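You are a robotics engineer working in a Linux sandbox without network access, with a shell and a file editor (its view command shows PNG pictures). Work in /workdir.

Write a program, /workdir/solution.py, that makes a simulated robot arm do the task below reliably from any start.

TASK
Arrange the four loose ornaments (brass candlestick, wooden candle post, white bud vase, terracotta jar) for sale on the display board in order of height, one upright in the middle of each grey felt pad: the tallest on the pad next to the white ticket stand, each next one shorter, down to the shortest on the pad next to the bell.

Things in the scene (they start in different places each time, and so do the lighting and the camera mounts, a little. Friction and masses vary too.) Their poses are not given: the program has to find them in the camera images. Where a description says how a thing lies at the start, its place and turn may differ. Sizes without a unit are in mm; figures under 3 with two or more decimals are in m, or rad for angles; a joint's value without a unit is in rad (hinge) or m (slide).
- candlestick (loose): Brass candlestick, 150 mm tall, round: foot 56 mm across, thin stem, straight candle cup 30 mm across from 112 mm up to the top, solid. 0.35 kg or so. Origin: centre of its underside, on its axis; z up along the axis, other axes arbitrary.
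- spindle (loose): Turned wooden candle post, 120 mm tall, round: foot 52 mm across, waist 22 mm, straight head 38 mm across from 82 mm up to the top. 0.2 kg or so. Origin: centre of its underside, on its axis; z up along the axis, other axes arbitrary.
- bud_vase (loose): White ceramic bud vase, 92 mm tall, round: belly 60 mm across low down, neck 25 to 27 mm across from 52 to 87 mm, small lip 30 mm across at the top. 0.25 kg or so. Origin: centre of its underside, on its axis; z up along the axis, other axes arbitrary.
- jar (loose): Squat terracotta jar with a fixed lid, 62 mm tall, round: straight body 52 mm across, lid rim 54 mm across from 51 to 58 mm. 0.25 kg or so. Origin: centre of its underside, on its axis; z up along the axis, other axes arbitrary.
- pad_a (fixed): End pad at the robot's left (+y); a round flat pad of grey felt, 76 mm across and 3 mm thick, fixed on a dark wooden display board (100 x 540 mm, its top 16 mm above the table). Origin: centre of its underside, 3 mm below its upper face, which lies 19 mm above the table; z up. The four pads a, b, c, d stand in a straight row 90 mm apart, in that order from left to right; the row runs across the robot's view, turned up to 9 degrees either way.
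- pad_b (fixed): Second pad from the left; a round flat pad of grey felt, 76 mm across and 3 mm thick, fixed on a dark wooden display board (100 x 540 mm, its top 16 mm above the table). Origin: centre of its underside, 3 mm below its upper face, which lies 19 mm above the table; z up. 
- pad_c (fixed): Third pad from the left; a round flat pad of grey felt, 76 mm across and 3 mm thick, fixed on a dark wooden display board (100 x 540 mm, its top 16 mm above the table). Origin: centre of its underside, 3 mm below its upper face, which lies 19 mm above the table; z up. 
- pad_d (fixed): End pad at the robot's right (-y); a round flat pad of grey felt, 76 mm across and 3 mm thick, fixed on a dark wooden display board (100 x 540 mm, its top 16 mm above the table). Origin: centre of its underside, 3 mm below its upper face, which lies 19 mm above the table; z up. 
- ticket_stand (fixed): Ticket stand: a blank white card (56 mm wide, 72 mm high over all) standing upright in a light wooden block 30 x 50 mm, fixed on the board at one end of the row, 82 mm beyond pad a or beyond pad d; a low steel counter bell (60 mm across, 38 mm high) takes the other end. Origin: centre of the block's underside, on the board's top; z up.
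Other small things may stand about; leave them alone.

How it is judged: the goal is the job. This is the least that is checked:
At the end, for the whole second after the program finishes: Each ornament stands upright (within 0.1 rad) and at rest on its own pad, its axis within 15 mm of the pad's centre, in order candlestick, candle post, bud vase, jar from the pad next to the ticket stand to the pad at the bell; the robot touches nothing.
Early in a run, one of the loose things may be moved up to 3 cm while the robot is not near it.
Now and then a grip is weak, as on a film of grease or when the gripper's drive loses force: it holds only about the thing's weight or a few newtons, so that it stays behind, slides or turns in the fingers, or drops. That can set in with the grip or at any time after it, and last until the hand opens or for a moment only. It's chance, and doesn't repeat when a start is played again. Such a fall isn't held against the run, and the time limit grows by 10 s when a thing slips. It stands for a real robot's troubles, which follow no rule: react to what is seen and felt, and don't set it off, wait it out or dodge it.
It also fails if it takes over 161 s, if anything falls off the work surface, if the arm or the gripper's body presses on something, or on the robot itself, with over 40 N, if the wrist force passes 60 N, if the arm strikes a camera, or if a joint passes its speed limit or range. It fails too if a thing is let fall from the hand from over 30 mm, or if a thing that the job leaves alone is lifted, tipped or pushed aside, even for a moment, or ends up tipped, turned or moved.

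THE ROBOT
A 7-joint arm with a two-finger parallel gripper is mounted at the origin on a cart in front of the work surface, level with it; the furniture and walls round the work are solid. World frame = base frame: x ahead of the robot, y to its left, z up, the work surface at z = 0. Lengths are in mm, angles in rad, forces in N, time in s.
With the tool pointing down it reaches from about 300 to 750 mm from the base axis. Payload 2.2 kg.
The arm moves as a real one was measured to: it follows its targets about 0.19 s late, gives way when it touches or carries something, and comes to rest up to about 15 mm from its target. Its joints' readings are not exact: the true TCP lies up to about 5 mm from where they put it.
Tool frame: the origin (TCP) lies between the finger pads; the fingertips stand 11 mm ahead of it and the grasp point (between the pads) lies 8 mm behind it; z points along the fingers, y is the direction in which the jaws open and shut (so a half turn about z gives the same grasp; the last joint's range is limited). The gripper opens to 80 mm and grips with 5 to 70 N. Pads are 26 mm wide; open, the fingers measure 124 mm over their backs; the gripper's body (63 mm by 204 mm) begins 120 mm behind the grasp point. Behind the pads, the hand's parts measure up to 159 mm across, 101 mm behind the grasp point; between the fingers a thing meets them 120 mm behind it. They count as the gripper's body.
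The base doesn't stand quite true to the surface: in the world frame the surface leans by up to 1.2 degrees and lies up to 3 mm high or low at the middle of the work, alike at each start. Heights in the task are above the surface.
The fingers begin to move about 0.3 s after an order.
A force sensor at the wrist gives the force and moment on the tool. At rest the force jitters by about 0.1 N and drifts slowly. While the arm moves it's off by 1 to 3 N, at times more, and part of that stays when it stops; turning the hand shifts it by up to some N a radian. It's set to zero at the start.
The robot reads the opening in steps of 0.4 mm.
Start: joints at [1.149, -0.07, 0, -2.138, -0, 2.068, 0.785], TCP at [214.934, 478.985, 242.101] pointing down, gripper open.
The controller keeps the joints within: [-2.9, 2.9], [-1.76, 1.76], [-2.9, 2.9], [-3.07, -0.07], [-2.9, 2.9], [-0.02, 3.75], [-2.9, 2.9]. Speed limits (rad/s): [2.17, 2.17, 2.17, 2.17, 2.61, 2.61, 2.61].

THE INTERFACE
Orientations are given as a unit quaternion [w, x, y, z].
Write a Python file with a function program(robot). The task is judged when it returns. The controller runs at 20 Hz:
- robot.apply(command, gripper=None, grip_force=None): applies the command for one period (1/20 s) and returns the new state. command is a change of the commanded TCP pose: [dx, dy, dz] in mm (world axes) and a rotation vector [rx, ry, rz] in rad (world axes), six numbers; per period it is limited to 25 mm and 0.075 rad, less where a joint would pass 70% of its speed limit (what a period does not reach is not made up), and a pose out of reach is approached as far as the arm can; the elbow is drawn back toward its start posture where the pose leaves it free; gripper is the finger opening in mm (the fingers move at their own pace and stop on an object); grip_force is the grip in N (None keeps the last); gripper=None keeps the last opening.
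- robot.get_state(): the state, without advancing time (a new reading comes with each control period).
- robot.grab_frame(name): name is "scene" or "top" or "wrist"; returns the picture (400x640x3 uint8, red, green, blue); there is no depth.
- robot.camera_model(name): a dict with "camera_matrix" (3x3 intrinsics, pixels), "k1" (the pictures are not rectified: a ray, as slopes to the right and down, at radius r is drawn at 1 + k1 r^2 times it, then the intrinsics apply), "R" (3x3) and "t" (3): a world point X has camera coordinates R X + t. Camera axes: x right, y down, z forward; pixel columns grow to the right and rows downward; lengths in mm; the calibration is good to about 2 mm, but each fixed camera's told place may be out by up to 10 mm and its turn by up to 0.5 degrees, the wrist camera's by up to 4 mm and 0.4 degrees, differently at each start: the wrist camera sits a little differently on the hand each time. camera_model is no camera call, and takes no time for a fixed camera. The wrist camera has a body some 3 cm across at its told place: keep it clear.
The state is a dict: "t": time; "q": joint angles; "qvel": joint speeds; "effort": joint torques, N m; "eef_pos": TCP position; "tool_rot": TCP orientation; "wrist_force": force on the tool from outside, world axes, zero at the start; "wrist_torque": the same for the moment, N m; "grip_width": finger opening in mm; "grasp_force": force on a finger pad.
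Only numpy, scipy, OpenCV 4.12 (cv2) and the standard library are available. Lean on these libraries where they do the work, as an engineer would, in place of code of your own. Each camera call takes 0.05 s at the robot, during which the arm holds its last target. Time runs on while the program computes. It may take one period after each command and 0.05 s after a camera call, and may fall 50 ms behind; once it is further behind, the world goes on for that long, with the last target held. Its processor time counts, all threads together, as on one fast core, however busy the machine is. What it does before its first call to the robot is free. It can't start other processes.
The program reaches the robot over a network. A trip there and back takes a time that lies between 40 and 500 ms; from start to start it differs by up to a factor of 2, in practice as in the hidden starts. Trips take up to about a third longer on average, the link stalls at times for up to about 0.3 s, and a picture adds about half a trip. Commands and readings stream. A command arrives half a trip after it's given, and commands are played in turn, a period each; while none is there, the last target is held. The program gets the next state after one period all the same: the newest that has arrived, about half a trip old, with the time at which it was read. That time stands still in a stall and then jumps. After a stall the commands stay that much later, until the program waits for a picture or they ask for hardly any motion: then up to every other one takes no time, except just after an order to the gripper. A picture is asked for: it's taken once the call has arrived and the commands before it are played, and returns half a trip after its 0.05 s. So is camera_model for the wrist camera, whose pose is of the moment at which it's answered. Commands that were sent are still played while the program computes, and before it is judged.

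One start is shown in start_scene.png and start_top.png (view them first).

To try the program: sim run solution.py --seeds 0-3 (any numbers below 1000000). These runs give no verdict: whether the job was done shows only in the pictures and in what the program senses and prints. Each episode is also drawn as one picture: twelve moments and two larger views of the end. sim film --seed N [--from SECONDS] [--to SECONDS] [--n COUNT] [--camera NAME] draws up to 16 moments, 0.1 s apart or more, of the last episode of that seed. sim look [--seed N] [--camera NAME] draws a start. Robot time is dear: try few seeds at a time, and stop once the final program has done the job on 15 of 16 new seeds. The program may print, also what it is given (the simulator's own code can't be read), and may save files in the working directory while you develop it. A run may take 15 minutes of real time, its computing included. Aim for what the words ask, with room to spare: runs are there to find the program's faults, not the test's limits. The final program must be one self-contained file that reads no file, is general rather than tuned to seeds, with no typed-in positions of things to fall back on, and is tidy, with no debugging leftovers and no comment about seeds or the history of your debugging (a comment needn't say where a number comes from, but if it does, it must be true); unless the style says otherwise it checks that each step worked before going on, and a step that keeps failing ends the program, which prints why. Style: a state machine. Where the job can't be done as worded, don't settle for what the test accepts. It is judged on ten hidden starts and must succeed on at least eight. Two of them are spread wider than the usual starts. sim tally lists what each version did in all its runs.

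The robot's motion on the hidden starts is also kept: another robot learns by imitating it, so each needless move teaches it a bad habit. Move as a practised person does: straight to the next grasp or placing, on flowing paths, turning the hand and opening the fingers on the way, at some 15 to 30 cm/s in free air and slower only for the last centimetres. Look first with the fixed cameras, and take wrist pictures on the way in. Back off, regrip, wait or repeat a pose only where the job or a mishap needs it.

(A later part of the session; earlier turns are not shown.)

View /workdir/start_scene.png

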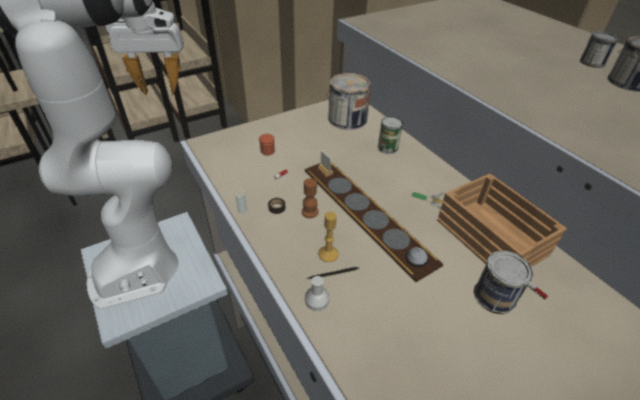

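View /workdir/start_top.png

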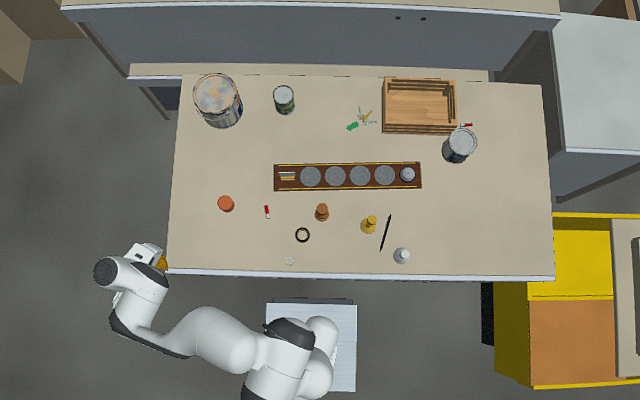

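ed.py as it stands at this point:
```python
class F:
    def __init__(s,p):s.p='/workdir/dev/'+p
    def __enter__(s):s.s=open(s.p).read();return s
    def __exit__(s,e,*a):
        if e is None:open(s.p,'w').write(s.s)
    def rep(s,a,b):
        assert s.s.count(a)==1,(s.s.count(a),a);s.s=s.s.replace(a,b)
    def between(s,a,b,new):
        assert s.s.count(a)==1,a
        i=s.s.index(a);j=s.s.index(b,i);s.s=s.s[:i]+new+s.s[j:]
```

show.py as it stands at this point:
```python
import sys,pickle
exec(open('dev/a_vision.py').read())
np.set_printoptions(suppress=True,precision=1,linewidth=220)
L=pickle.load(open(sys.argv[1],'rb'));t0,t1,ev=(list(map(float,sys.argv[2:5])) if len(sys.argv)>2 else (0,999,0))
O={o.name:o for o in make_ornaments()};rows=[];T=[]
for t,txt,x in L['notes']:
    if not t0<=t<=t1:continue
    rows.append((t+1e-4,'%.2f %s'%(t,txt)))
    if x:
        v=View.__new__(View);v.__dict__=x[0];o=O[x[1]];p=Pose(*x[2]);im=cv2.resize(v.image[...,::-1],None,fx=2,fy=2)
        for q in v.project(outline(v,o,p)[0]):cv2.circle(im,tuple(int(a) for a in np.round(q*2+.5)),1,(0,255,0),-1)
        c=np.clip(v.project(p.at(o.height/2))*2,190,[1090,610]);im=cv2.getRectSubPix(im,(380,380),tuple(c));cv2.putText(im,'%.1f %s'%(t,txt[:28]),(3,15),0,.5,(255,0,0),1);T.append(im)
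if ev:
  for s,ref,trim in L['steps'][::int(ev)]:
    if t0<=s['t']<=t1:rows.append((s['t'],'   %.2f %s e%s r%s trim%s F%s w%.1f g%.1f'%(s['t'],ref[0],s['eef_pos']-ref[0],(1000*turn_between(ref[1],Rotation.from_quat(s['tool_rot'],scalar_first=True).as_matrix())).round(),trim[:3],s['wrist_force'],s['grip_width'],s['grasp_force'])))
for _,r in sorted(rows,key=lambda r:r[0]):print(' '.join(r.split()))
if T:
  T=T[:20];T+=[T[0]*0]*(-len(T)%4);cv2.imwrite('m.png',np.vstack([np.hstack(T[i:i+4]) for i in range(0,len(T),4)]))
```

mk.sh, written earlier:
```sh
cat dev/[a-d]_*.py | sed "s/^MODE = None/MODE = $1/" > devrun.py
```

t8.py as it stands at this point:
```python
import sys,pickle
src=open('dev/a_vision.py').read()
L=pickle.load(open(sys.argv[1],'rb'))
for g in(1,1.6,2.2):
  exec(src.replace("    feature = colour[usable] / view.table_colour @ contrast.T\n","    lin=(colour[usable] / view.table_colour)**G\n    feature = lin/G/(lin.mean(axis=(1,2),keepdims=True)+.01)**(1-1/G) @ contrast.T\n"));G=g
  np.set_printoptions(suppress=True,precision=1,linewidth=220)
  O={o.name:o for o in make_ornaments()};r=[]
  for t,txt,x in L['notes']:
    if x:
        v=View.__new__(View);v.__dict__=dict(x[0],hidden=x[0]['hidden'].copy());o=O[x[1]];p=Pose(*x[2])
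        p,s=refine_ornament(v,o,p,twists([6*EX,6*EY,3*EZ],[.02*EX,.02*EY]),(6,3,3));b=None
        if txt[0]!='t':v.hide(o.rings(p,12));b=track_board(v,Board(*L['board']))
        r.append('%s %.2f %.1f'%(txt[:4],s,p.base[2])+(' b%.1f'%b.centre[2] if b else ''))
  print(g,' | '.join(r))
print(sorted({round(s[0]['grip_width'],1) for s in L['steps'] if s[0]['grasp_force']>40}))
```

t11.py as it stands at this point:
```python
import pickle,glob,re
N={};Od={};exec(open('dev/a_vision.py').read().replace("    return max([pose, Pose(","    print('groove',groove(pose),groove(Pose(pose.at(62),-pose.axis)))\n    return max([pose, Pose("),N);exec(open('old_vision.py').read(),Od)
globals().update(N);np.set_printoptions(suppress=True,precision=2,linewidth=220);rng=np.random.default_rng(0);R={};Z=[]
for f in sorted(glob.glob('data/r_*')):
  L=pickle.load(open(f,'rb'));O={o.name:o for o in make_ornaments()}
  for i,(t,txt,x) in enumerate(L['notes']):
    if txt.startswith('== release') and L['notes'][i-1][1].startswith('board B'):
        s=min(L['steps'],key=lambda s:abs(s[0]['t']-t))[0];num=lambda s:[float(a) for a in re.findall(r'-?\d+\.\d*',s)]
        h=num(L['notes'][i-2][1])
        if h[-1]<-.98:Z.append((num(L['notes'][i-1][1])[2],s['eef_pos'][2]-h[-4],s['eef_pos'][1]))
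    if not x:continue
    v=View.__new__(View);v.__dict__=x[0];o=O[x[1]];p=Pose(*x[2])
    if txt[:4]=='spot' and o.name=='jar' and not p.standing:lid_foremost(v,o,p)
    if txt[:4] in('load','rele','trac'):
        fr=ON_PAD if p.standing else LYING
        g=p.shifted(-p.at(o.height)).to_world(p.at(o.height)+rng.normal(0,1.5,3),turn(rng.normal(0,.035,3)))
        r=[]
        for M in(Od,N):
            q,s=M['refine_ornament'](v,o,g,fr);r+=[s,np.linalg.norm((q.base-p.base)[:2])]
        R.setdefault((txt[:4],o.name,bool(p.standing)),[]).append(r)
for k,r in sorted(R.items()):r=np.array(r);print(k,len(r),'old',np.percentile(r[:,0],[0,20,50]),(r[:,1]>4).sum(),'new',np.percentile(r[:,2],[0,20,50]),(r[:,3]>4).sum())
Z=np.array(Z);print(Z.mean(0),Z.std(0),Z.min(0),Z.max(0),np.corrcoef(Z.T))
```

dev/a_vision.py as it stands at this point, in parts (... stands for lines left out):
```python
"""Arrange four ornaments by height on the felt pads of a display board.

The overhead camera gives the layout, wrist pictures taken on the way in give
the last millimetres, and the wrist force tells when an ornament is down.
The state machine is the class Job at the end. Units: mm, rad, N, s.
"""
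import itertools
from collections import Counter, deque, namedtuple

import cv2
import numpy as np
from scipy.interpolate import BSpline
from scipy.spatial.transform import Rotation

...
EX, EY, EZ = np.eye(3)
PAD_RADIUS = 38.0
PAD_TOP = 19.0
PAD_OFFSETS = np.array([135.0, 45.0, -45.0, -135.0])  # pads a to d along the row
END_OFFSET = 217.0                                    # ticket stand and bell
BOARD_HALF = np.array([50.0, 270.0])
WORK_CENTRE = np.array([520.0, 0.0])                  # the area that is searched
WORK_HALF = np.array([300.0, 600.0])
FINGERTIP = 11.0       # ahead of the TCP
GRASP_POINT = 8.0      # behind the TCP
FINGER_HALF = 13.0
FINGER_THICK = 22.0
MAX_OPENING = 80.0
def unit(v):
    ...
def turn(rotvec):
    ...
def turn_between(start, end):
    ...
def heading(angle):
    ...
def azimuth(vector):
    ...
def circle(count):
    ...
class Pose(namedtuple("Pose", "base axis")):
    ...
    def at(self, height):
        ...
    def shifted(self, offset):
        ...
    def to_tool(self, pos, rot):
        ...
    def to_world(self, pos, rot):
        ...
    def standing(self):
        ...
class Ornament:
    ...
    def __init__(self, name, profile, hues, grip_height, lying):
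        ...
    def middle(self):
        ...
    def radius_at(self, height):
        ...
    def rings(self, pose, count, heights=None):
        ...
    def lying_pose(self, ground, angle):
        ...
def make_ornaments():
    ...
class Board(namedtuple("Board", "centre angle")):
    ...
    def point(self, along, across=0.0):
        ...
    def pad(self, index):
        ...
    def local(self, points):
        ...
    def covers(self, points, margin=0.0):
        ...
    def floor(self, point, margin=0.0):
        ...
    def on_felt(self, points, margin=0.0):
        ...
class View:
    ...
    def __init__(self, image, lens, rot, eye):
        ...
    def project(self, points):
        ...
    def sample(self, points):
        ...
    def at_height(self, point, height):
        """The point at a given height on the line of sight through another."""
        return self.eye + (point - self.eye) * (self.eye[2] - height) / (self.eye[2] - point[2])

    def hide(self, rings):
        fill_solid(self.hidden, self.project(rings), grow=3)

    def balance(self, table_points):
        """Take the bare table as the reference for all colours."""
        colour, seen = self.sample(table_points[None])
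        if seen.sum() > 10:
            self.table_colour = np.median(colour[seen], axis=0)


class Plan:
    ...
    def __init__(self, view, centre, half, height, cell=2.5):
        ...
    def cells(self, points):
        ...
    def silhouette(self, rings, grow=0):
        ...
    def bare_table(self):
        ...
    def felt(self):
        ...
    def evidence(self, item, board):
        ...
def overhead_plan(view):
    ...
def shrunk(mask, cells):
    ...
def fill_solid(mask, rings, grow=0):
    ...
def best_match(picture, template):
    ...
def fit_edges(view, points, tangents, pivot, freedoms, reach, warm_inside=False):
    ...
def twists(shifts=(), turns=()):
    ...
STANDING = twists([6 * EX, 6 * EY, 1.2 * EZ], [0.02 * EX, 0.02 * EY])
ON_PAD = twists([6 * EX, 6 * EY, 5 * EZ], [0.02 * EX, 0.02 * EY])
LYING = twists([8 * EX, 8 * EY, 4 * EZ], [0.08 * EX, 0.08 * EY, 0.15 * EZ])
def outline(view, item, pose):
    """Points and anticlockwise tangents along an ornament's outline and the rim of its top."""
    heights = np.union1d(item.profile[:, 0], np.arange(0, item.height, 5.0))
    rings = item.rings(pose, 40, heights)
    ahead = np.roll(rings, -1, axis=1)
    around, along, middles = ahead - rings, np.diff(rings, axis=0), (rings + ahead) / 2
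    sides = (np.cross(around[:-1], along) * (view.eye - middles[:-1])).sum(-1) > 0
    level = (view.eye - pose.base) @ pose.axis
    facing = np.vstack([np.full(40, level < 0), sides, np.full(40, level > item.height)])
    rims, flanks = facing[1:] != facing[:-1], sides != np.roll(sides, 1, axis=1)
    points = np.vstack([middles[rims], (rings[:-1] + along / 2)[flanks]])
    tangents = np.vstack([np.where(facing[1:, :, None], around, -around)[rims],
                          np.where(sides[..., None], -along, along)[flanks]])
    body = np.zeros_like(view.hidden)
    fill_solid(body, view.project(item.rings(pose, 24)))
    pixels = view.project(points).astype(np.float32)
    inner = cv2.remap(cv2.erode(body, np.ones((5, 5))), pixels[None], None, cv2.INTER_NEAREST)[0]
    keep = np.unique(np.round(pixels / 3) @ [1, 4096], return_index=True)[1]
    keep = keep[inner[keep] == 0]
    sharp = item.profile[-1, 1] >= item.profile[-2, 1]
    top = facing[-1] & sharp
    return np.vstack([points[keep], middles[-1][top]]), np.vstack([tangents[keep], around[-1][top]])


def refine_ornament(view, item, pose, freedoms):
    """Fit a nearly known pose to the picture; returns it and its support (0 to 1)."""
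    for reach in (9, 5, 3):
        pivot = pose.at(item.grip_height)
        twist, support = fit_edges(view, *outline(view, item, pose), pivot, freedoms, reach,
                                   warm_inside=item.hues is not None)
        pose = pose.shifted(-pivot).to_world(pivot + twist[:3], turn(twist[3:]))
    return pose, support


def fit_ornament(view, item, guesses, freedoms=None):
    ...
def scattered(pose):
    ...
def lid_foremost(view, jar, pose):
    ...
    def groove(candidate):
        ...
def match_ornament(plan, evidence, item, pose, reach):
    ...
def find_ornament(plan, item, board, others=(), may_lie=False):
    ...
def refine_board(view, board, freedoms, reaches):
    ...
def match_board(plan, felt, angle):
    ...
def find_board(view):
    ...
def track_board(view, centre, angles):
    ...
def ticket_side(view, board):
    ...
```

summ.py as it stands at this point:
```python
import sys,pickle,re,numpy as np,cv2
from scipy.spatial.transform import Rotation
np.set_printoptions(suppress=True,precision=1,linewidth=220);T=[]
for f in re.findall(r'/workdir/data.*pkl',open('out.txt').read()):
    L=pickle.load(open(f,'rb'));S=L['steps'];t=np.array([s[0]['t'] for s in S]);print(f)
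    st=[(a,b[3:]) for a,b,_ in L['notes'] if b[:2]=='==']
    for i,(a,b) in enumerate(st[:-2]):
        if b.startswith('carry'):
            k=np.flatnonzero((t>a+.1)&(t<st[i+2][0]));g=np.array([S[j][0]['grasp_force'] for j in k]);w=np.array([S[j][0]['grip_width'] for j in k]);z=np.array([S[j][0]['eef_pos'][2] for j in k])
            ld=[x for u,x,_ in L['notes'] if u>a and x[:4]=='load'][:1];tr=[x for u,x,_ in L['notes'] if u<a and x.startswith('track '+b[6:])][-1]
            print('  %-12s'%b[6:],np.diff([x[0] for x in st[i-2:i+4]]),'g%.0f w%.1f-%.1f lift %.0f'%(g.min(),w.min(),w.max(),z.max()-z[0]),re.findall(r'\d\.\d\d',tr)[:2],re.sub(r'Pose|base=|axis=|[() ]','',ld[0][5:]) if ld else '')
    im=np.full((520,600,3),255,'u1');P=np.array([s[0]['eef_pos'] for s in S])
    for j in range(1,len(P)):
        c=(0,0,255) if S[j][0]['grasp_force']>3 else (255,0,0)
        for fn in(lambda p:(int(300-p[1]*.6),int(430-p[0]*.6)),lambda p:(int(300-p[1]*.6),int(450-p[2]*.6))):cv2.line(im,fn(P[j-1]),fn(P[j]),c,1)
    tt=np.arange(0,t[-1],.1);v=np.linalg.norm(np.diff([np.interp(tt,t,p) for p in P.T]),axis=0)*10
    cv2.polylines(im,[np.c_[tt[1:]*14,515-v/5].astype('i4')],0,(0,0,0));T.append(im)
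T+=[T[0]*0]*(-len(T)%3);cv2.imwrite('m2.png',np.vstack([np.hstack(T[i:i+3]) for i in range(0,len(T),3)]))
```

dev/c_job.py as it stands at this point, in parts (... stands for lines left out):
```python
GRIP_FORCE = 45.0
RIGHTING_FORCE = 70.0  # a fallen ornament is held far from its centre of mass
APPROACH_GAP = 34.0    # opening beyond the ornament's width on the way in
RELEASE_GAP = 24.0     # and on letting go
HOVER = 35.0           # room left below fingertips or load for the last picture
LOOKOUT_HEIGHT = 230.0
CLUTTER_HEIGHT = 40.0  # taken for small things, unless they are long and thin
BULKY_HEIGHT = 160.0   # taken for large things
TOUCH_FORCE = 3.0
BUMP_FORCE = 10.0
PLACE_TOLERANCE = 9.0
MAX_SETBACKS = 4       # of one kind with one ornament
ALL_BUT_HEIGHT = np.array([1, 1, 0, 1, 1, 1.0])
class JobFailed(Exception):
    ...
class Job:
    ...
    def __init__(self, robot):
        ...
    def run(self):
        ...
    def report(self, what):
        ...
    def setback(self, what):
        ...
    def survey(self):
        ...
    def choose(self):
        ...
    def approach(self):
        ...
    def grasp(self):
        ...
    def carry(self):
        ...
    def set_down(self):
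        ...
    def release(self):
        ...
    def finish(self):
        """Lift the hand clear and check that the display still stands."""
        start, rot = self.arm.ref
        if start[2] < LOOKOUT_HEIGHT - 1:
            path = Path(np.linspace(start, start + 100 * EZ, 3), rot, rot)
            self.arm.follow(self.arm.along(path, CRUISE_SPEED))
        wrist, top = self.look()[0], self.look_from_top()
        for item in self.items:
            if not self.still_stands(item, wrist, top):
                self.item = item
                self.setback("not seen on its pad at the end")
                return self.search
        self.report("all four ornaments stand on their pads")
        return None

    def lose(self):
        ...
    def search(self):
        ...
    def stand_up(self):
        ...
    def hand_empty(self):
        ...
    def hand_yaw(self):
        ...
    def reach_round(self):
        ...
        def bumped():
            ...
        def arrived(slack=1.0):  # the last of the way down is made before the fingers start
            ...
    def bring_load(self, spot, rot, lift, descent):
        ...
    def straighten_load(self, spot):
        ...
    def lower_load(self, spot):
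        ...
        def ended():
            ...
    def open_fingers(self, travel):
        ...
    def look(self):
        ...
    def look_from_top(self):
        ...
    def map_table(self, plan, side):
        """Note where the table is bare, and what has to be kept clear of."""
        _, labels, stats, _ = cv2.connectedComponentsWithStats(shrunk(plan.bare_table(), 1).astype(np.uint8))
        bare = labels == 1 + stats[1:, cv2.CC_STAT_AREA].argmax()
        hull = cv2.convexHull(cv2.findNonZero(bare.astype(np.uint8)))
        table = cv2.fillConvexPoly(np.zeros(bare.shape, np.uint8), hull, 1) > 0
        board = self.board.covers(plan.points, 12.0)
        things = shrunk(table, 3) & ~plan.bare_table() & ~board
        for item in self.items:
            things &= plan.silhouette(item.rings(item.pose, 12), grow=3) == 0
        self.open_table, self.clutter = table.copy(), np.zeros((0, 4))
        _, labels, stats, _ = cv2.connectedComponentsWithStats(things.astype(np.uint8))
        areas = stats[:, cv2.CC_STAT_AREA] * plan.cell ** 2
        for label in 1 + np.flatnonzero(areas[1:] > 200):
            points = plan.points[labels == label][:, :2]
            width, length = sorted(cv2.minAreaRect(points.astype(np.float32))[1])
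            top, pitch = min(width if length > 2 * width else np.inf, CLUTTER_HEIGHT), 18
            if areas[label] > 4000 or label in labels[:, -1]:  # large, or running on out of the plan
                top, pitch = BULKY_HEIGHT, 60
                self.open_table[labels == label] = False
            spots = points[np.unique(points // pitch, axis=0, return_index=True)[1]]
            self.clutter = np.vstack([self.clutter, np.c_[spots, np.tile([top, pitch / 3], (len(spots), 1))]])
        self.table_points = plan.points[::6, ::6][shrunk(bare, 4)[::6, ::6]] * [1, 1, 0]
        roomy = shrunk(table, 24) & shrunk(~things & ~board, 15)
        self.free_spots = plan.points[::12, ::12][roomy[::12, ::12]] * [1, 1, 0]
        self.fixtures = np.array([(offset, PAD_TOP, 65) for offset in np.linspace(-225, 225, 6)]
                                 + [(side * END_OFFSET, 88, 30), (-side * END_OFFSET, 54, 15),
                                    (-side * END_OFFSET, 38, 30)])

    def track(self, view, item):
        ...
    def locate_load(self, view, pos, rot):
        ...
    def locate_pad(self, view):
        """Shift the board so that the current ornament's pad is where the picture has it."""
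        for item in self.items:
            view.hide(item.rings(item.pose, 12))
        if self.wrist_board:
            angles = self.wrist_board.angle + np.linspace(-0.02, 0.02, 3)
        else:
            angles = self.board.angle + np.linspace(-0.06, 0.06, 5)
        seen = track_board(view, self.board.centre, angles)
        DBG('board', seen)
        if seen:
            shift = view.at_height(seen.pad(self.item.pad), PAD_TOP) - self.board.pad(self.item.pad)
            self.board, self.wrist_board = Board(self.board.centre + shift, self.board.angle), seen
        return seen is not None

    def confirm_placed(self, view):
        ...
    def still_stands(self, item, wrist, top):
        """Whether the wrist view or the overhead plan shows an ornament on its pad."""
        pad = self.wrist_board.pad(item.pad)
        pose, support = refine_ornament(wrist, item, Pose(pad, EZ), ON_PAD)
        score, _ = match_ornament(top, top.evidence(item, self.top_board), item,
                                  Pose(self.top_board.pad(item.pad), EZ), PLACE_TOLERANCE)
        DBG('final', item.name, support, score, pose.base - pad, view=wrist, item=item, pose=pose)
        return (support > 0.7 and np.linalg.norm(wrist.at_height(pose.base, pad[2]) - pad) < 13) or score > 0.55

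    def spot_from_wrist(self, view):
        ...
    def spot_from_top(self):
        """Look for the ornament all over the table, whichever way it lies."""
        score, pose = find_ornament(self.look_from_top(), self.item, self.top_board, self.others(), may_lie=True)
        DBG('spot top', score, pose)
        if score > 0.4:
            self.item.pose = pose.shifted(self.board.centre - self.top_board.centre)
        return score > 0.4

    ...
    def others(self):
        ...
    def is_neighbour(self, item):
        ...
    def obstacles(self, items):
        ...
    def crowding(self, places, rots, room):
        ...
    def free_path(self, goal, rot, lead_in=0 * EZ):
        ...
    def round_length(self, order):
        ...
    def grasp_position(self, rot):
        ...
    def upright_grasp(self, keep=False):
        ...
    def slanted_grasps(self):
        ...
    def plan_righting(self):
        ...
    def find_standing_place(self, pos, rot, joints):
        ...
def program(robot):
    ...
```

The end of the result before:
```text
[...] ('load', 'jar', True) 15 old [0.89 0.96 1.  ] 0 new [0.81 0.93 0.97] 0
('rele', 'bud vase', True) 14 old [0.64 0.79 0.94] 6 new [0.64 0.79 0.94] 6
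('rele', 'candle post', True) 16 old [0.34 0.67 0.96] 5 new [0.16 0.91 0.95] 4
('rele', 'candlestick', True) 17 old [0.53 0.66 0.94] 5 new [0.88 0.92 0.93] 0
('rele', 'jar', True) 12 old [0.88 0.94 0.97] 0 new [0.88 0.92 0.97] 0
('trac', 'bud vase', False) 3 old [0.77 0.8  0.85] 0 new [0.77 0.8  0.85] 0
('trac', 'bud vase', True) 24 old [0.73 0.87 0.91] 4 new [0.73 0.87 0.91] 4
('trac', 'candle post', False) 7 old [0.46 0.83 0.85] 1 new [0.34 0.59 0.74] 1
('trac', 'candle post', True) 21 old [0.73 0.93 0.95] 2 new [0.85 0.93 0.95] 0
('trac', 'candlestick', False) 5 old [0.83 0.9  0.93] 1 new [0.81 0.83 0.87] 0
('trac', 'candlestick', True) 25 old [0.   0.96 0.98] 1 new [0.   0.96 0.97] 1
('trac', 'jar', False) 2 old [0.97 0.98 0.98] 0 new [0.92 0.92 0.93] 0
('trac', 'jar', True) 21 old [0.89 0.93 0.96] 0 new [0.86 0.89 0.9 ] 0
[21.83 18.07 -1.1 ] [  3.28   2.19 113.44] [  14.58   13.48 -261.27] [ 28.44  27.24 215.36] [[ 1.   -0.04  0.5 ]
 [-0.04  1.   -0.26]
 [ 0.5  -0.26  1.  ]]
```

```bash
cd /workdir; sed -i 's/warm_inside=item.hues is not None)/warm_inside=item.hues is not None and pose.standing)/' dev/a_vision.py; cat > t12.py <<'E'
import pickle,glob,re,sys
exec(open('dev/a_vision.py').read());T=[]
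for f in sorted(glob.glob('data/r_*')):
  L=pickle.load(open(f,'rb'));O={o.name:o for o in make_ornaments()}
  for i,(t,txt,x) in enumerate(L['notes']):
    if not x or txt[:4]!='load' or x[1] not in('candle post','bud vase'):continue
    v=View.__new__(View);v.__dict__=x[0];o=O[x[1]];p=Pose(*x[2]);h=np.array([float(a) for a in re.findall(r'-?\d+\.\d*',txt[txt.index('Pose'):])])
    if h[-1]>-.98:continue
    d=h[:6]-h[6:];g=Pose(p.base+d[:3]*[1,-1,-1],unit(p.axis+d[3:]*[1,-1,-1]))
    q,s=refine_ornament(v,o,g,twists([3*EX,EY,4*EZ],[.01*EX,.05*EY]))
    im=cv2.resize(v.image[...,::-1],None,fx=2,fy=2)
    for u in v.project(outline(v,o,q)[0]):cv2.circle(im,tuple(int(a) for a in np.round(u*2+.5)),1,(0,255,0),-1)
    im=im[330:650,500:710].copy();cv2.putText(im,'%.2f %.1f %.1f'%(s,*(q.base-g.base)[::2]),(3,15),0,.6,(255,255,255),2);T.append(im)
T+=[T[0]*0]*(-len(T)%9);cv2.imwrite('m.png',np.vstack([np.hstack(T[i:i+9]) for i in range(0,len(T),9)]))
E
python3 t12.py
```

View /workdir/m.png

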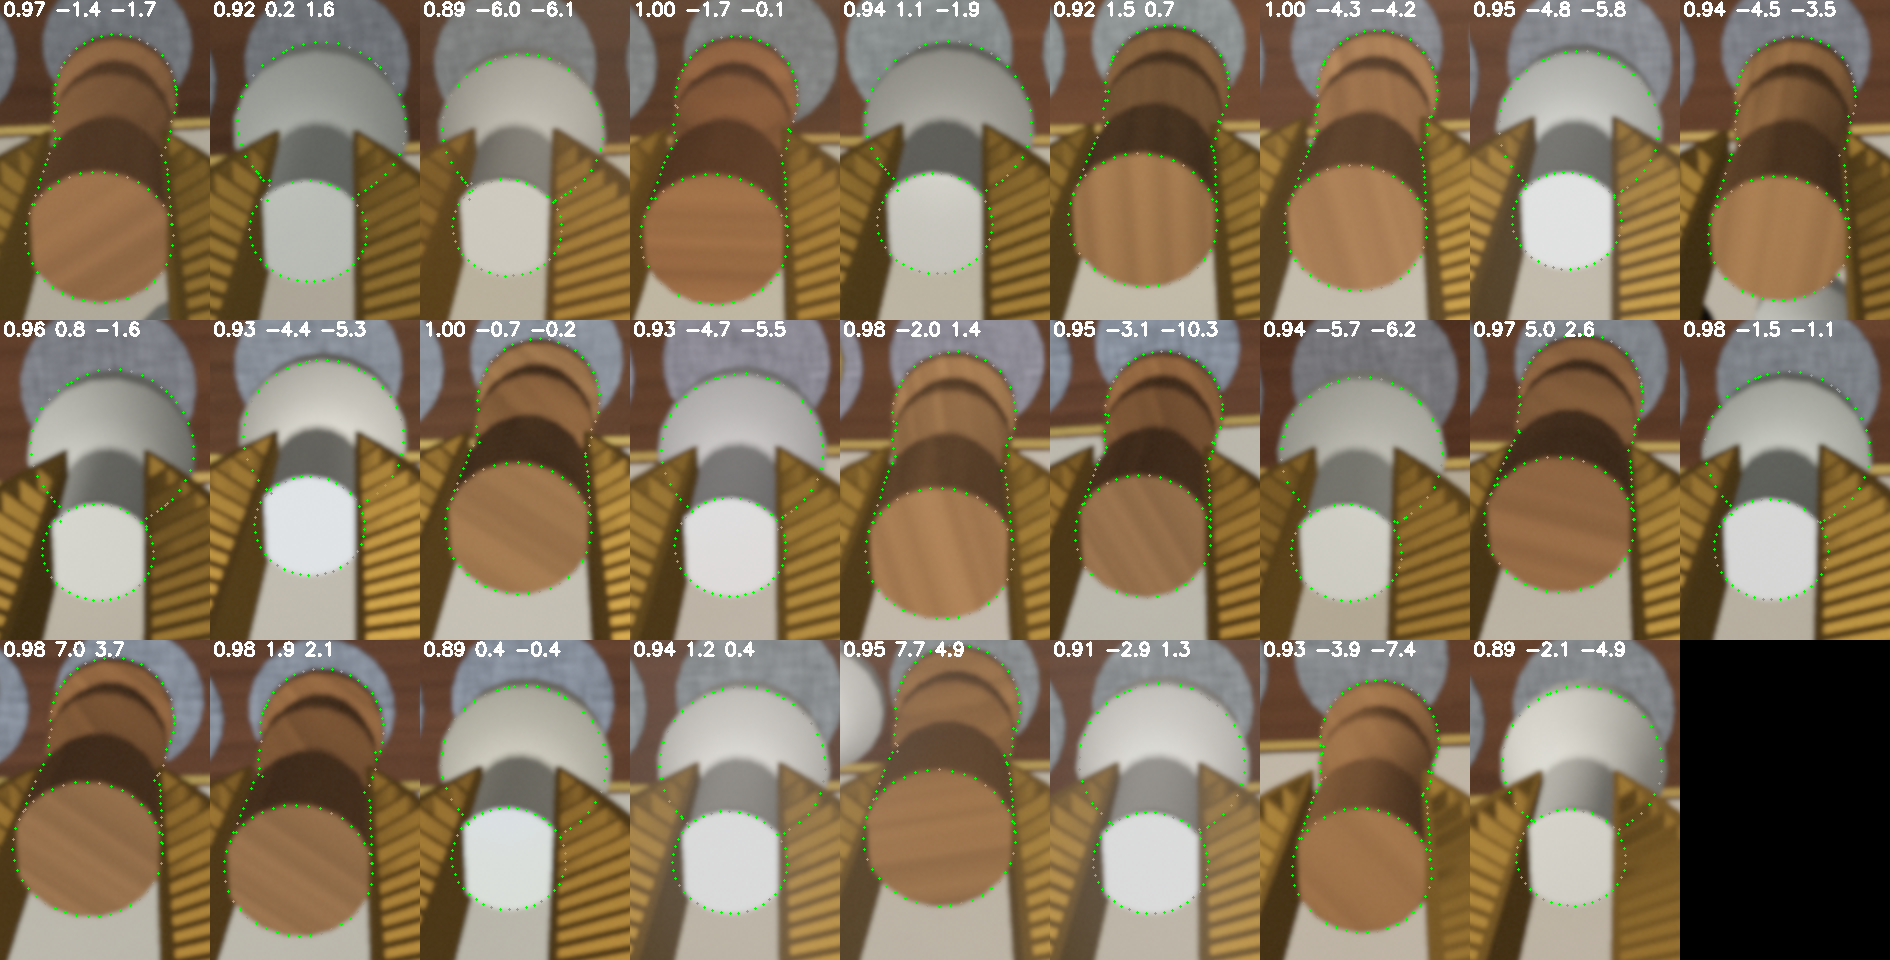

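```bash
cd /workdir; python3 - <<'E'
from ed import F
with F('a_vision.py') as f:
    f.rep("    rings = item.rings(pose, 40, heights)\n","    if item.hues is None and pose.standing:  # below its belly, white is as grey as the ground\n        heights = heights[item.radius_at(heights).argmax():]\n    rings = item.rings(pose, 40, heights)\n")
E
python3 t12.py; cat > fin.sh <<'E'
cat dev/[a-c]_*.py | grep -v '^ *DBG(' > solution.py
E
sh fin.sh; sh mk.sh None; sim run devrun.py --seeds 12,14,17,20,21,16 | tee out.txt; python3 summ.py;  cp m.png m1.png; for f in $(grep -o '/workdir/data.*pkl' out.txt); do python3 show.py $f | grep -E 'final|released' | cut -c7-36 | tr '\n' '|'; echo; done
```

View /workdir/m2.png

```text
seed 12: ran (37.2 s, 0.12 s of it while the program computed)
  peaks (forces smoothed over 0.04 s; joint_speed as a share of its limit): {'wrist_N': 8.51, 'joint_speed': 0.41}
  printed:
    8.9 s: jar: 2.8 mm from the middle of its pad
    17.6 s: bud vase: 2.2 mm from the middle of its pad
    25.1 s: candle post: 1.6 mm from the middle of its pad
    34.4 s: candlestick: 3.3 mm from the middle of its pad
    35.8 s: all four ornaments stand on their pads
    trip 0.158 /workdir/data/r_9976094225.pkl
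seed 14: ran (36.07 s, 0.14 s of it while the program computed)
  peaks (forces smoothed over 0.04 s; joint_speed as a share of its limit): {'wrist_N': 6.94, 'joint_speed': 0.38}
  printed:
    9.4 s: candle post: 3.8 mm from the middle of its pad
    17.1 s: candlestick: 1.7 mm from the middle of its pad
    25.7 s: bud vase: 2.5 mm from the middle of its pad
    33.4 s: jar: 2.2 mm from the middle of its pad
    34.6 s: all four ornaments stand on their pads
    trip 0.133 /workdir/data/r_9971419556.pkl
seed 17: ran (37.81 s, 0.16 s of it while the program computed)
  peaks (forces smoothed over 0.04 s; joint_speed as a share of its limit): {'wrist_N': 8.43, 'joint_speed': 0.42}
  printed:
    9.4 s: bud vase: 4.6 mm from the middle of its pad
    17.9 s: candlestick: 5.0 mm from the middle of its pad
    26.2 s: candle post: 2.0 mm from the middle of its pad
    34.9 s: jar: 0.5 mm from the middle of its pad
    36.3 s: all four ornaments stand on their pads
    trip 0.183 /workdir/data/r_9978762771.pkl
seed 20: ran (40.57 s, 0.17 s of it while the program computed)
  peaks (forces smoothed over 0.04 s; joint_speed as a share of its limit): {'wrist_N': 9.85, 'joint_speed': 0.39}
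  printed:
    10.2 s: candle post: 5.0 mm from the middle of its pad
    17.9 s: candlestick: 2.0 mm from the middle of its pad
    28.7 s: jar: 4.6 mm from the middle of its pad
    37.5 s: bud vase: 0.5 mm from the middle of its pad
    39.1 s: all four ornaments stand on their pads
    trip 0.208 /workdir/data/r_9985777389.pkl
seed 21: ran (35.5 s, 0.16 s of it while the program computed)
  peaks (forces smoothed over 0.04 s; joint_speed as a share of its limit): {'wrist_N': 9.76, 'joint_speed': 0.49}
  printed:
    8.7 s: candle post: 3.3 mm from the middle of its pad
    17.0 s: candlestick: 2.5 mm from the middle of its pad
    24.3 s: jar: 1.5 mm from the middle of its pad
    32.7 s: bud vase: 4.4 mm from the middle of its pad
    34.0 s: all four ornaments stand on their pads
    trip 0.133 /workdir/data/r_80498398.pkl
seed 16: ran (39.98 s, 0.17 s of it while the program computed)
  peaks (forces smoothed over 0.04 s; joint_speed as a share of its limit): {'wrist_N': 9.35, 'joint_speed': 0.49}
  printed:
    10.9 s: bud vase: 4.6 mm from the middle of its pad
    20.2 s: jar: 3.8 mm from the middle of its pad
    29.2 s: candlestick: 2.2 mm from the middle of its pad
    36.9 s: candle post: 1.0 mm from the middle of its pad
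    38.5 s: all four ornaments stand on their pads
    trip 0.200 /workdir/data/r_94859302.pkl
seed 12 drawn, picture: /workdir/pics/film_46_12.png
seed 14 drawn, picture: /workdir/pics/film_46_14.png
seed 16 drawn, picture: /workdir/pics/film_46_16.png
seed 17 drawn, picture: /workdir/pics/film_46_17.png
seed 20 drawn, picture: /workdir/pics/film_46_20.png
seed 21 drawn, picture: /workdir/pics/film_46_21.png
6 run
/workdir/data/r_9976094225.pkl
  jar          [2.1 2.1 1.5 1.4 0.8] g45 w49.6-49.6 lift 76 ['0.95', '0.91'] 0.93[-2.,0.,37.29],[0.03,-0.,-1.][-4.16,0.27,35.16],[0.04,-0.,-1.]
  bud vase     [2.  2.  2.3 1.6 0.9] g45 w23.8-23.8 lift 79 ['0.90', '0.94'] 0.95[3.11,0.,68.03],[-0.05,-0.,-1.][-2.41,-0.24,68.41],[-0.03,-0.,-1.]
  candle post  [1.6 2.3 1.3 1.6 0.8] g45 w34.9-34.9 lift 80 ['0.92', '0.92'] 1.00[0.18,0.,95.07],[-0.01,-0.,-1.][-1.98,-0.19,94.01],[-0.02,0.,-1.]
  candlestick  [2.6 2.1 2.5 1.3 0.8] g45 w27.0-27.0 lift 71 ['0.87', '0.99'] 0.88[0.15,0.,126.13],[-0.01,-0.,-1.][-1.35,-1.07,125.75],[-0.01,0.01,-1.]
/workdir/data/r_9971419556.pkl
  candle post  [1.6 2.  2.9 1.6 0.8] g45 w34.9-34.9 lift 118 ['0.88', '0.86'] 0.91[-0.84,0.,92.05],[-0.,-0.,-1.][-3.93,-0.01,95.35],[-0.02,-0.,-1.]
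  candlestick  [1.6 2.  1.9 1.4 0.8] g45 w27.0-27.0 lift 74 ['0.85', '1.00'] 0.94[0.08,0.,125.89],[-0.01,-0.,-1.][-2.15,-1.48,125.22],[-0.01,0.01,-1.]
  bud vase     [1.8 2.  2.7 1.4 0.8] g45 w23.4-23.4 lift 80 ['0.88', '0.78'] 0.93[-0.51,0.,69.02],[-0.01,-0.,-1.][-1.22,-0.13,71.93],[-0.06,-0.,-1.]
  jar          [1.9 1.9 1.9 1.2 0.8] g33 w48.4-49.6 lift 73 ['0.92', '0.91'] 0.91[-0.07,0.,40.05],[0.02,-0.,-1.][0.57,-0.43,39.61],[0.03,0.,-1.]
/workdir/data/r_9978762771.pkl
  bud vase     [1.6 2.2 2.  1.8 0.9] g45 w23.8-23.8 lift 76 ['0.64', '0.85'] 0.95[-0.07,0.,66.72],[-0.01,-0.,-1.][-3.74,-0.38,70.5],[-0.02,-0.,-1.]
  candlestick  [2.  2.2 1.7 1.6 0.9] g45 w25.8-27.0 lift 73 ['0.83', '0.98'] 0.97[-0.58,0.,125.18],[-0.01,-0.,-1.][-4.02,0.26,123.54],[-0.01,-0.,-1.]
  candle post  [1.7 2.1 2.1 1.5 0.9] g45 w33.7-33.7 lift 76 ['0.94', '0.96'] 0.98[-1.1,0.,94.3],[-0.,-0.,-1.][-0.39,1.03,93.26],[-0.01,-0.01,-1.]
  jar          [1.8 2.6 1.9 1.5 0.9] g45 w48.0-48.0 lift 75 ['0.97', '0.91'] 1.00[0.71,0.,39.54],[-0.,0.,-1.][-3.22,-0.2,37.39],[0.04,0.,-1.]
/workdir/data/r_9985777389.pkl
  candle post  [1.8 2.3 2.5 1.4 1. ] g45 w34.9-34.9 lift 74 ['0.91', '0.85'] 0.95[-2.33,0.,95.02],[0.,-0.,-1.][-4.49,0.31,96.84],[-0.01,-0.01,-1.]
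  candlestick  [1.5 2.2 1.6 1.5 1. ] g45 w27.0-27.0 lift 76 ['0.92', '0.98'] 0.91[-0.47,0.,123.13],[-0.01,-0.,-1.][-1.68,-0.41,121.65],[-0.01,0.,-1.]
  jar          [2.6 2.1 3.6 1.4 1. ] g45 w49.2-49.2 lift 76 ['0.95', '0.91'] 1.00[-0.99,-0.,41.35],[0.03,0.,-1.][-3.51,-0.32,39.64],[0.05,0.,-1.]
  bud vase     [1.6 2.3 1.9 1.9 1.2] g46 w23.8-23.8 lift 78 ['0.88', '0.87'] 0.89[-1.22,-0.,67.78],[0.01,-0.,-1.][2.09,-0.07,66.87],[-0.03,-0.,-1.]
/workdir/data/r_80498398.pkl
  candle post  [1.3 2.  2.3 1.5 0.9] g45 w34.9-34.9 lift 75 ['0.93', '0.97'] 1.00[0.31,0.,93.88],[-0.,-0.,-1.][-2.27,0.5,95.8],[-0.01,-0.01,-1.]
  candlestick  [1.7 2.  2.3 1.5 0.8] g45 w25.8-27.0 lift 96 ['0.84', '1.00'] 0.94[0.53,0.,125.26],[-0.01,-0.,-1.][-2.96,-0.51,124.43],[-0.02,0.,-1.]
  jar          [1.9 1.9 1.6 1.2 0.8] g45 w48.0-48.0 lift 75 ['0.97', '0.91'] 1.00[-1.28,0.,40.63],[0.02,-0.,-1.][-2.54,-0.15,38.59],[0.04,0.,-1.]
  bud vase     [1.8 2.1 2.3 1.5 0.8] g45 w22.2-22.2 lift 79 ['0.83', '0.97'] 0.93[-1.22,-0.,69.51],[0.,-0.,-1.][-2.21,-0.24,71.03],[-0.02,-0.,-1.]
/workdir/data/r_94859302.pkl
  bud vase     [1.5 2.7 3.2 1.6 0.9] g45 w23.4-23.4 lift 75 ['0.86', '0.78'] 0.98[-1.66,0.,69.19],[0.01,-0.,-1.][-5.58,0.,75.07],[-0.02,-0.,-1.]
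  jar          [2.5 2.  2.2 1.6 1. ] g45 w49.6-49.6 lift 78 ['0.94', '0.91'] 0.91[-1.91,0.,38.28],[0.02,-0.,-1.][-0.78,-0.03,37.21],[0.02,-0.,-1.]
  candlestick  [1.6 3.  2.  1.5 0.9] g9 w25.8-28.2 lift 75 ['0.89', '0.99'] 0.95[1.91,0.,124.35],[-0.01,-0.,-1.][-1.49,-0.13,124.72],[-0.01,-0.,-1.]
  candle post  [1.5 2.1 1.5 1.6 1.1] g45 w33.7-33.7 lift 78 ['0.92', '0.94'] 0.98[-0.19,0.,93.72],[-0.01,-0.,-1.][-2.79,1.08,93.28],[-0.02,-0.01,-1.]
eleased 1.00 Pose(base=([683.2|released 1.00 Pose(base=([675.|released 0.97 Pose(base=([666.|released 0.95 Pose(base=([ 654|final candlestick 0.95 0.03 [-|final candle post 0.85 -0.18 [|final bud vase 0.98 0.53 [ 0.6|final jar 0.65 0.71 [ 0.31 7.1|
eleased 0.98 Pose(base=([558.4|released 0.90 Pose(base=([547.|released 1.00 Pose(base=([ 560|released 0.94 Pose(base=([ 571|final candlestick 0.42 0.86 [ |final candle post 0.38 0.69 [ |final bud vase 0.87 0.11 [ -3.|final jar 0.85 -0.30 [ -1.77 -|
eleased 0.98 Pose(base=([644.5|released 0.89 Pose(base=([ 633|released 1.00 Pose(base=([643.|released 1.00 Pose(base=([647.|final candlestick 0.58 0.84 [-|final candle post 0.79 0.57 [ |final bud vase 0.97 0.41 [ -1.|final jar 0.87 -0.25 [ -1.41 -|
released 0.95 Pose(base=([672.|released 0.91 Pose(base=([672.|released 0.97 Pose(base=([ 672|released 0.84 Pose(base=([ 674|final candlestick 0.78 0.83 [-|final candle post 0.74 -0.29 [|final bud vase 0.81 0.27 [-4.6|final jar 0.89 0.15 [-2.16 -0.|
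eleased 0.98 Pose(base=([616.2|released 0.94 Pose(base=([629.|released 1.00 Pose(base=([590.|released 1.00 Pose(base=([605.|final candlestick 0.83 0.56 [ |final candle post 0.87 -0.30 [|final bud vase 0.95 0.43 [ 0.7|final jar 0.86 0.70 [-1.41 -4.|
released 0.98 Pose(base=([ 681|released 0.91 Pose(base=([ 676|released 0.95 Pose(base=([691.|released 0.98 Pose(base=([686.|final candlestick 0.94 -0.05 [|final candle post 0.92 -0.02 [|final bud vase 0.78 0.50 [ 2.5|final jar 0.82 0.74 [ 0.86 -12|
```

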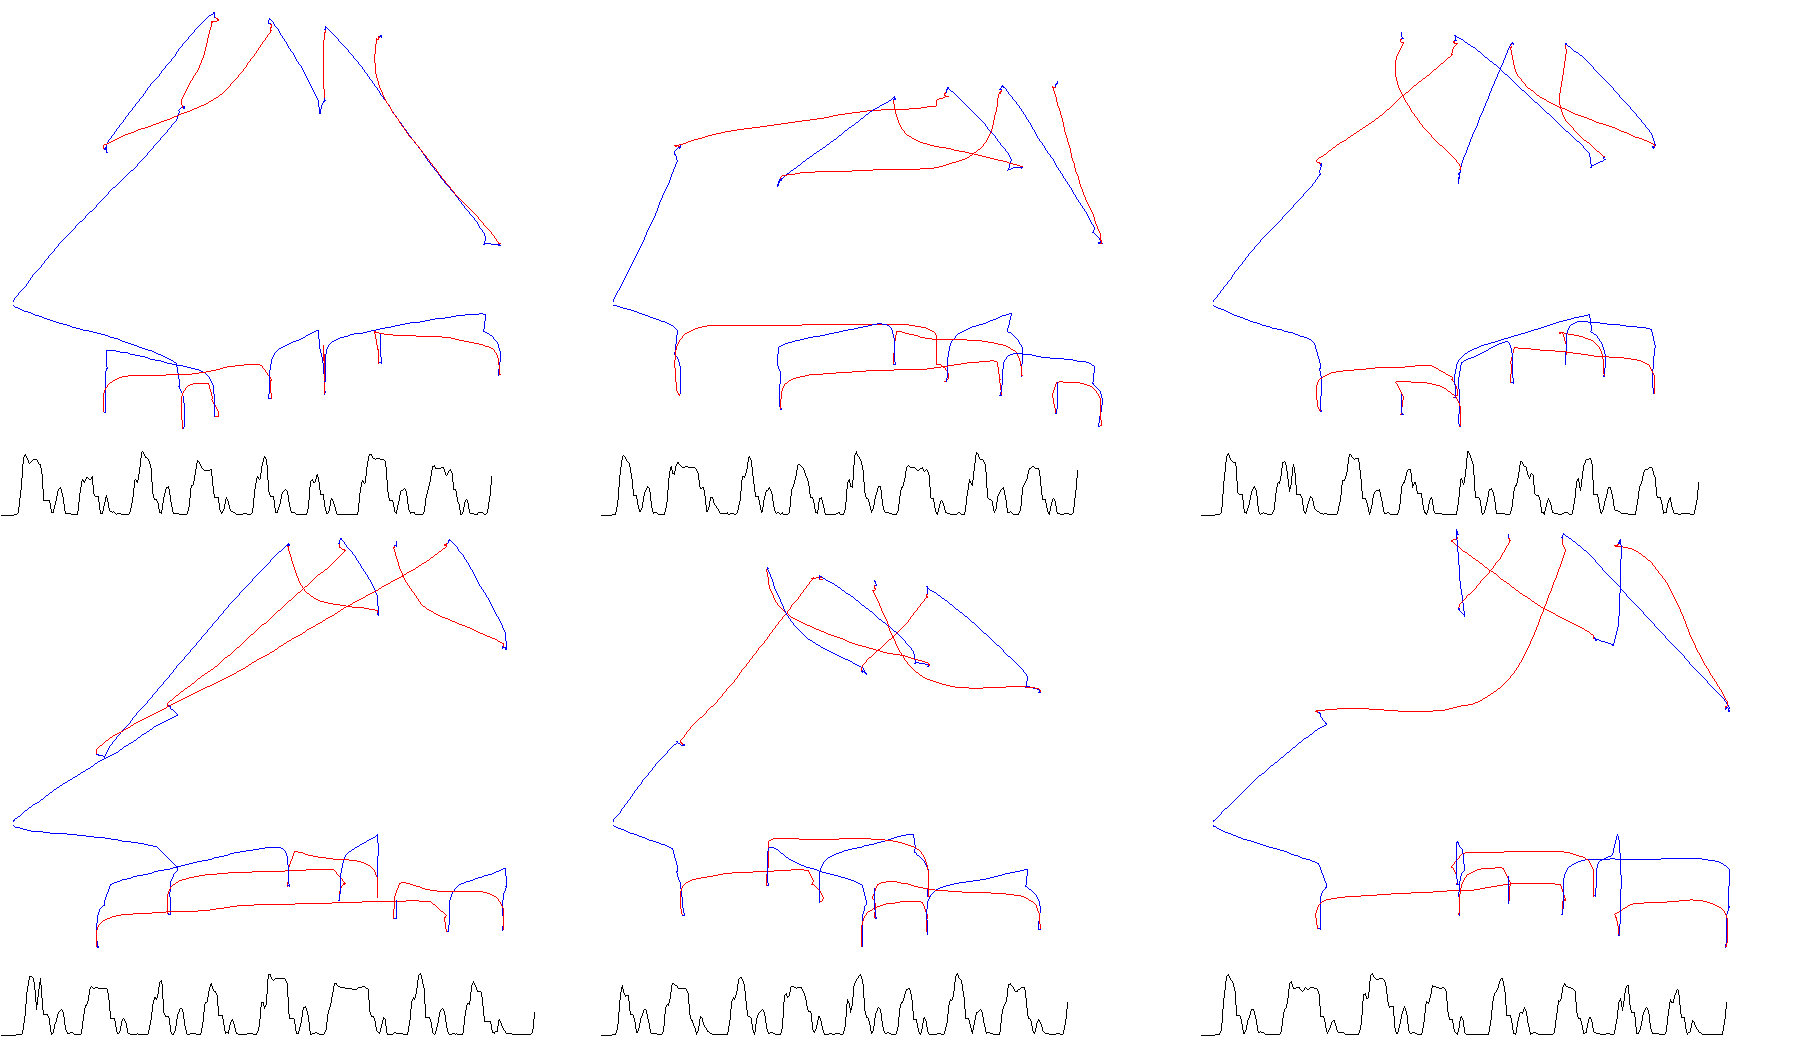

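```bash
cd /workdir; python3 - <<'E'
from ed import F
with F('a_vision.py') as f:
    f.rep("import itertools\n","import copy\nimport itertools\n")
    f.rep("    def balance(self",'''    def without(self, items):
        """The same view with these ornaments hidden."""
        view = copy.copy(self)
        view.hidden = self.hidden.copy()
        for item in items:
            view.hide(item.rings(item.pose, 12))
        return view

    def balance(self''')
with F('c_job.py') as f:
    f.rep("        for item in self.items:\n            view.hide(item.rings(item.pose, 12))\n","")
    f.rep("track_board(view, self","track_board(view.without(self.items), self")
    f.rep("self.look_from_top()\n        for item","self.look_from_top()\n        self.locate_pad(wrist)\n        for item")
    f.rep("refine_ornament(wrist, item, Pose(pad, EZ), ON_PAD)","fit_ornament(wrist, item, scattered(Pose(pad, EZ)), ON_PAD)")
E
sh fin.sh; awk 'length>112' solution.py; grep -n -i -E 'seed|DBG|pickle|open\(' solution.py; for n in $(grep -oP '^\s*def \K\w+|^[A-Z_]+(?= =)' solution.py); do [ $(grep -c -w $n solution.py) -lt 2 ] && echo unused $n; done; sim run solution.py --seeds 100-107
```

```text
        score, pose = find_ornament(self.look_from_top(), self.item, self.top_board, self.others(), may_lie=True)
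unused program
seed 100: ran (38.2 s, 0.2 s of it while the program computed)
  peaks (forces smoothed over 0.04 s; joint_speed as a share of its limit): {'wrist_N': 10.45, 'joint_speed': 0.43}
  printed:
    9.7 s: candlestick: 0.6 mm from the middle of its pad
    17.8 s: candle post: 2.8 mm from the middle of its pad
    26.5 s: jar: 1.5 mm from the middle of its pad
    35.3 s: bud vase: 3.8 mm from the middle of its pad
    36.7 s: all four ornaments stand on their pads
seed 101: ran (38.78 s, 0.12 s of it while the program computed)
  peaks (forces smoothed over 0.04 s; joint_speed as a share of its limit): {'wrist_N': 9.04, 'joint_speed': 0.51}
  printed:
    11.1 s: bud vase: 6.5 mm from the middle of its pad
    18.5 s: jar: 1.2 mm from the middle of its pad
    27.4 s: candlestick: 4.5 mm from the middle of its pad
    35.9 s: candle post: 2.2 mm from the middle of its pad
    37.3 s: all four ornaments stand on their pads
seed 102: ran (36.98 s, 0.13 s of it while the program computed)
  peaks (forces smoothed over 0.04 s; joint_speed as a share of its limit): {'wrist_N': 5.79, 'joint_speed': 0.42}
  printed:
    8.8 s: bud vase: 4.2 mm from the middle of its pad
    16.1 s: candle post: 1.4 mm from the middle of its pad
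    24.9 s: candlestick: 3.5 mm from the middle of its pad
    34.2 s: jar: 4.6 mm from the middle of its pad
    35.5 s: all four ornaments stand on their pads
seed 103: ran (39.55 s, 0.1 s of it while the program computed)
  peaks (forces smoothed over 0.04 s; joint_speed as a share of its limit): {'wrist_N': 7.9, 'joint_speed': 0.45}
  printed:
    9.3 s: jar: 4.8 mm from the middle of its pad
    17.7 s: candle post: 1.0 mm from the middle of its pad
    27.5 s: candlestick: 3.1 mm from the middle of its pad
    36.6 s: bud vase: 5.3 mm from the middle of its pad
    38.1 s: all four ornaments stand on their pads
seed 104: ran (38.84 s, 0.1 s of it while the program computed)
  peaks (forces smoothed over 0.04 s; joint_speed as a share of its limit): {'wrist_N': 9.11, 'joint_speed': 0.49}
  printed:
    9.5 s: jar: 2.8 mm from the middle of its pad
    18.8 s: candle post: 2.5 mm from the middle of its pad
    27.1 s: candlestick: 2.6 mm from the middle of its pad
    36.0 s: bud vase: 2.8 mm from the middle of its pad
    37.4 s: all four ornaments stand on their pads
seed 105: ran (36.45 s, 0.12 s of it while the program computed)
  peaks (forces smoothed over 0.04 s; joint_speed as a share of its limit): {'wrist_N': 6.81, 'joint_speed': 0.39}
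  printed:
    8.9 s: bud vase: 4.8 mm from the middle of its pad
    17.1 s: jar: 0.6 mm from the middle of its pad
    25.9 s: candle post: 3.2 mm from the middle of its pad
    33.8 s: candlestick: 3.2 mm from the middle of its pad
    35.0 s: all four ornaments stand on their pads
seed 106: ran (41.29 s, 0.17 s of it while the program computed)
  peaks (forces smoothed over 0.04 s; joint_speed as a share of its limit): {'wrist_N': 8.56, 'joint_speed': 0.49}
  printed:
    11.0 s: bud vase: 4.0 mm from the middle of its pad
    19.8 s: jar: 1.8 mm from the middle of its pad
    29.0 s: candle post: 0.6 mm from the middle of its pad
    38.3 s: candlestick: 3.0 mm from the middle of its pad
    39.8 s: all four ornaments stand on their pads
seed 107: ran (38.25 s, 0.17 s of it while the program computed)
  peaks (forces smoothed over 0.04 s; joint_speed as a share of its limit): {'wrist_N': 8.22, 'joint_speed': 0.43}
  printed:
    9.7 s: jar: 1.8 mm from the middle of its pad
    17.9 s: bud vase: 3.8 mm from the middle of its pad
    26.3 s: candlestick: 1.2 mm from the middle of its pad
    35.4 s: candle post: 3.9 mm from the middle of its pad
    36.8 s: all four ornaments stand on their pads
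seed 100 drawn, picture: /workdir/pics/film_54_100.png
seed 101 drawn, picture: /workdir/pics/film_54_101.png
seed 102 drawn, picture: /workdir/pics/film_54_102.png
seed 103 drawn, picture: /workdir/pics/film_54_103.png
seed 104 drawn, picture: /workdir/pics/film_54_104.png
seed 105 drawn, picture: /workdir/pics/film_54_105.png
seed 106 drawn, picture: /workdir/pics/film_54_106.png
seed 107 drawn, picture: /workdir/pics/film_54_107.png
8 run
```

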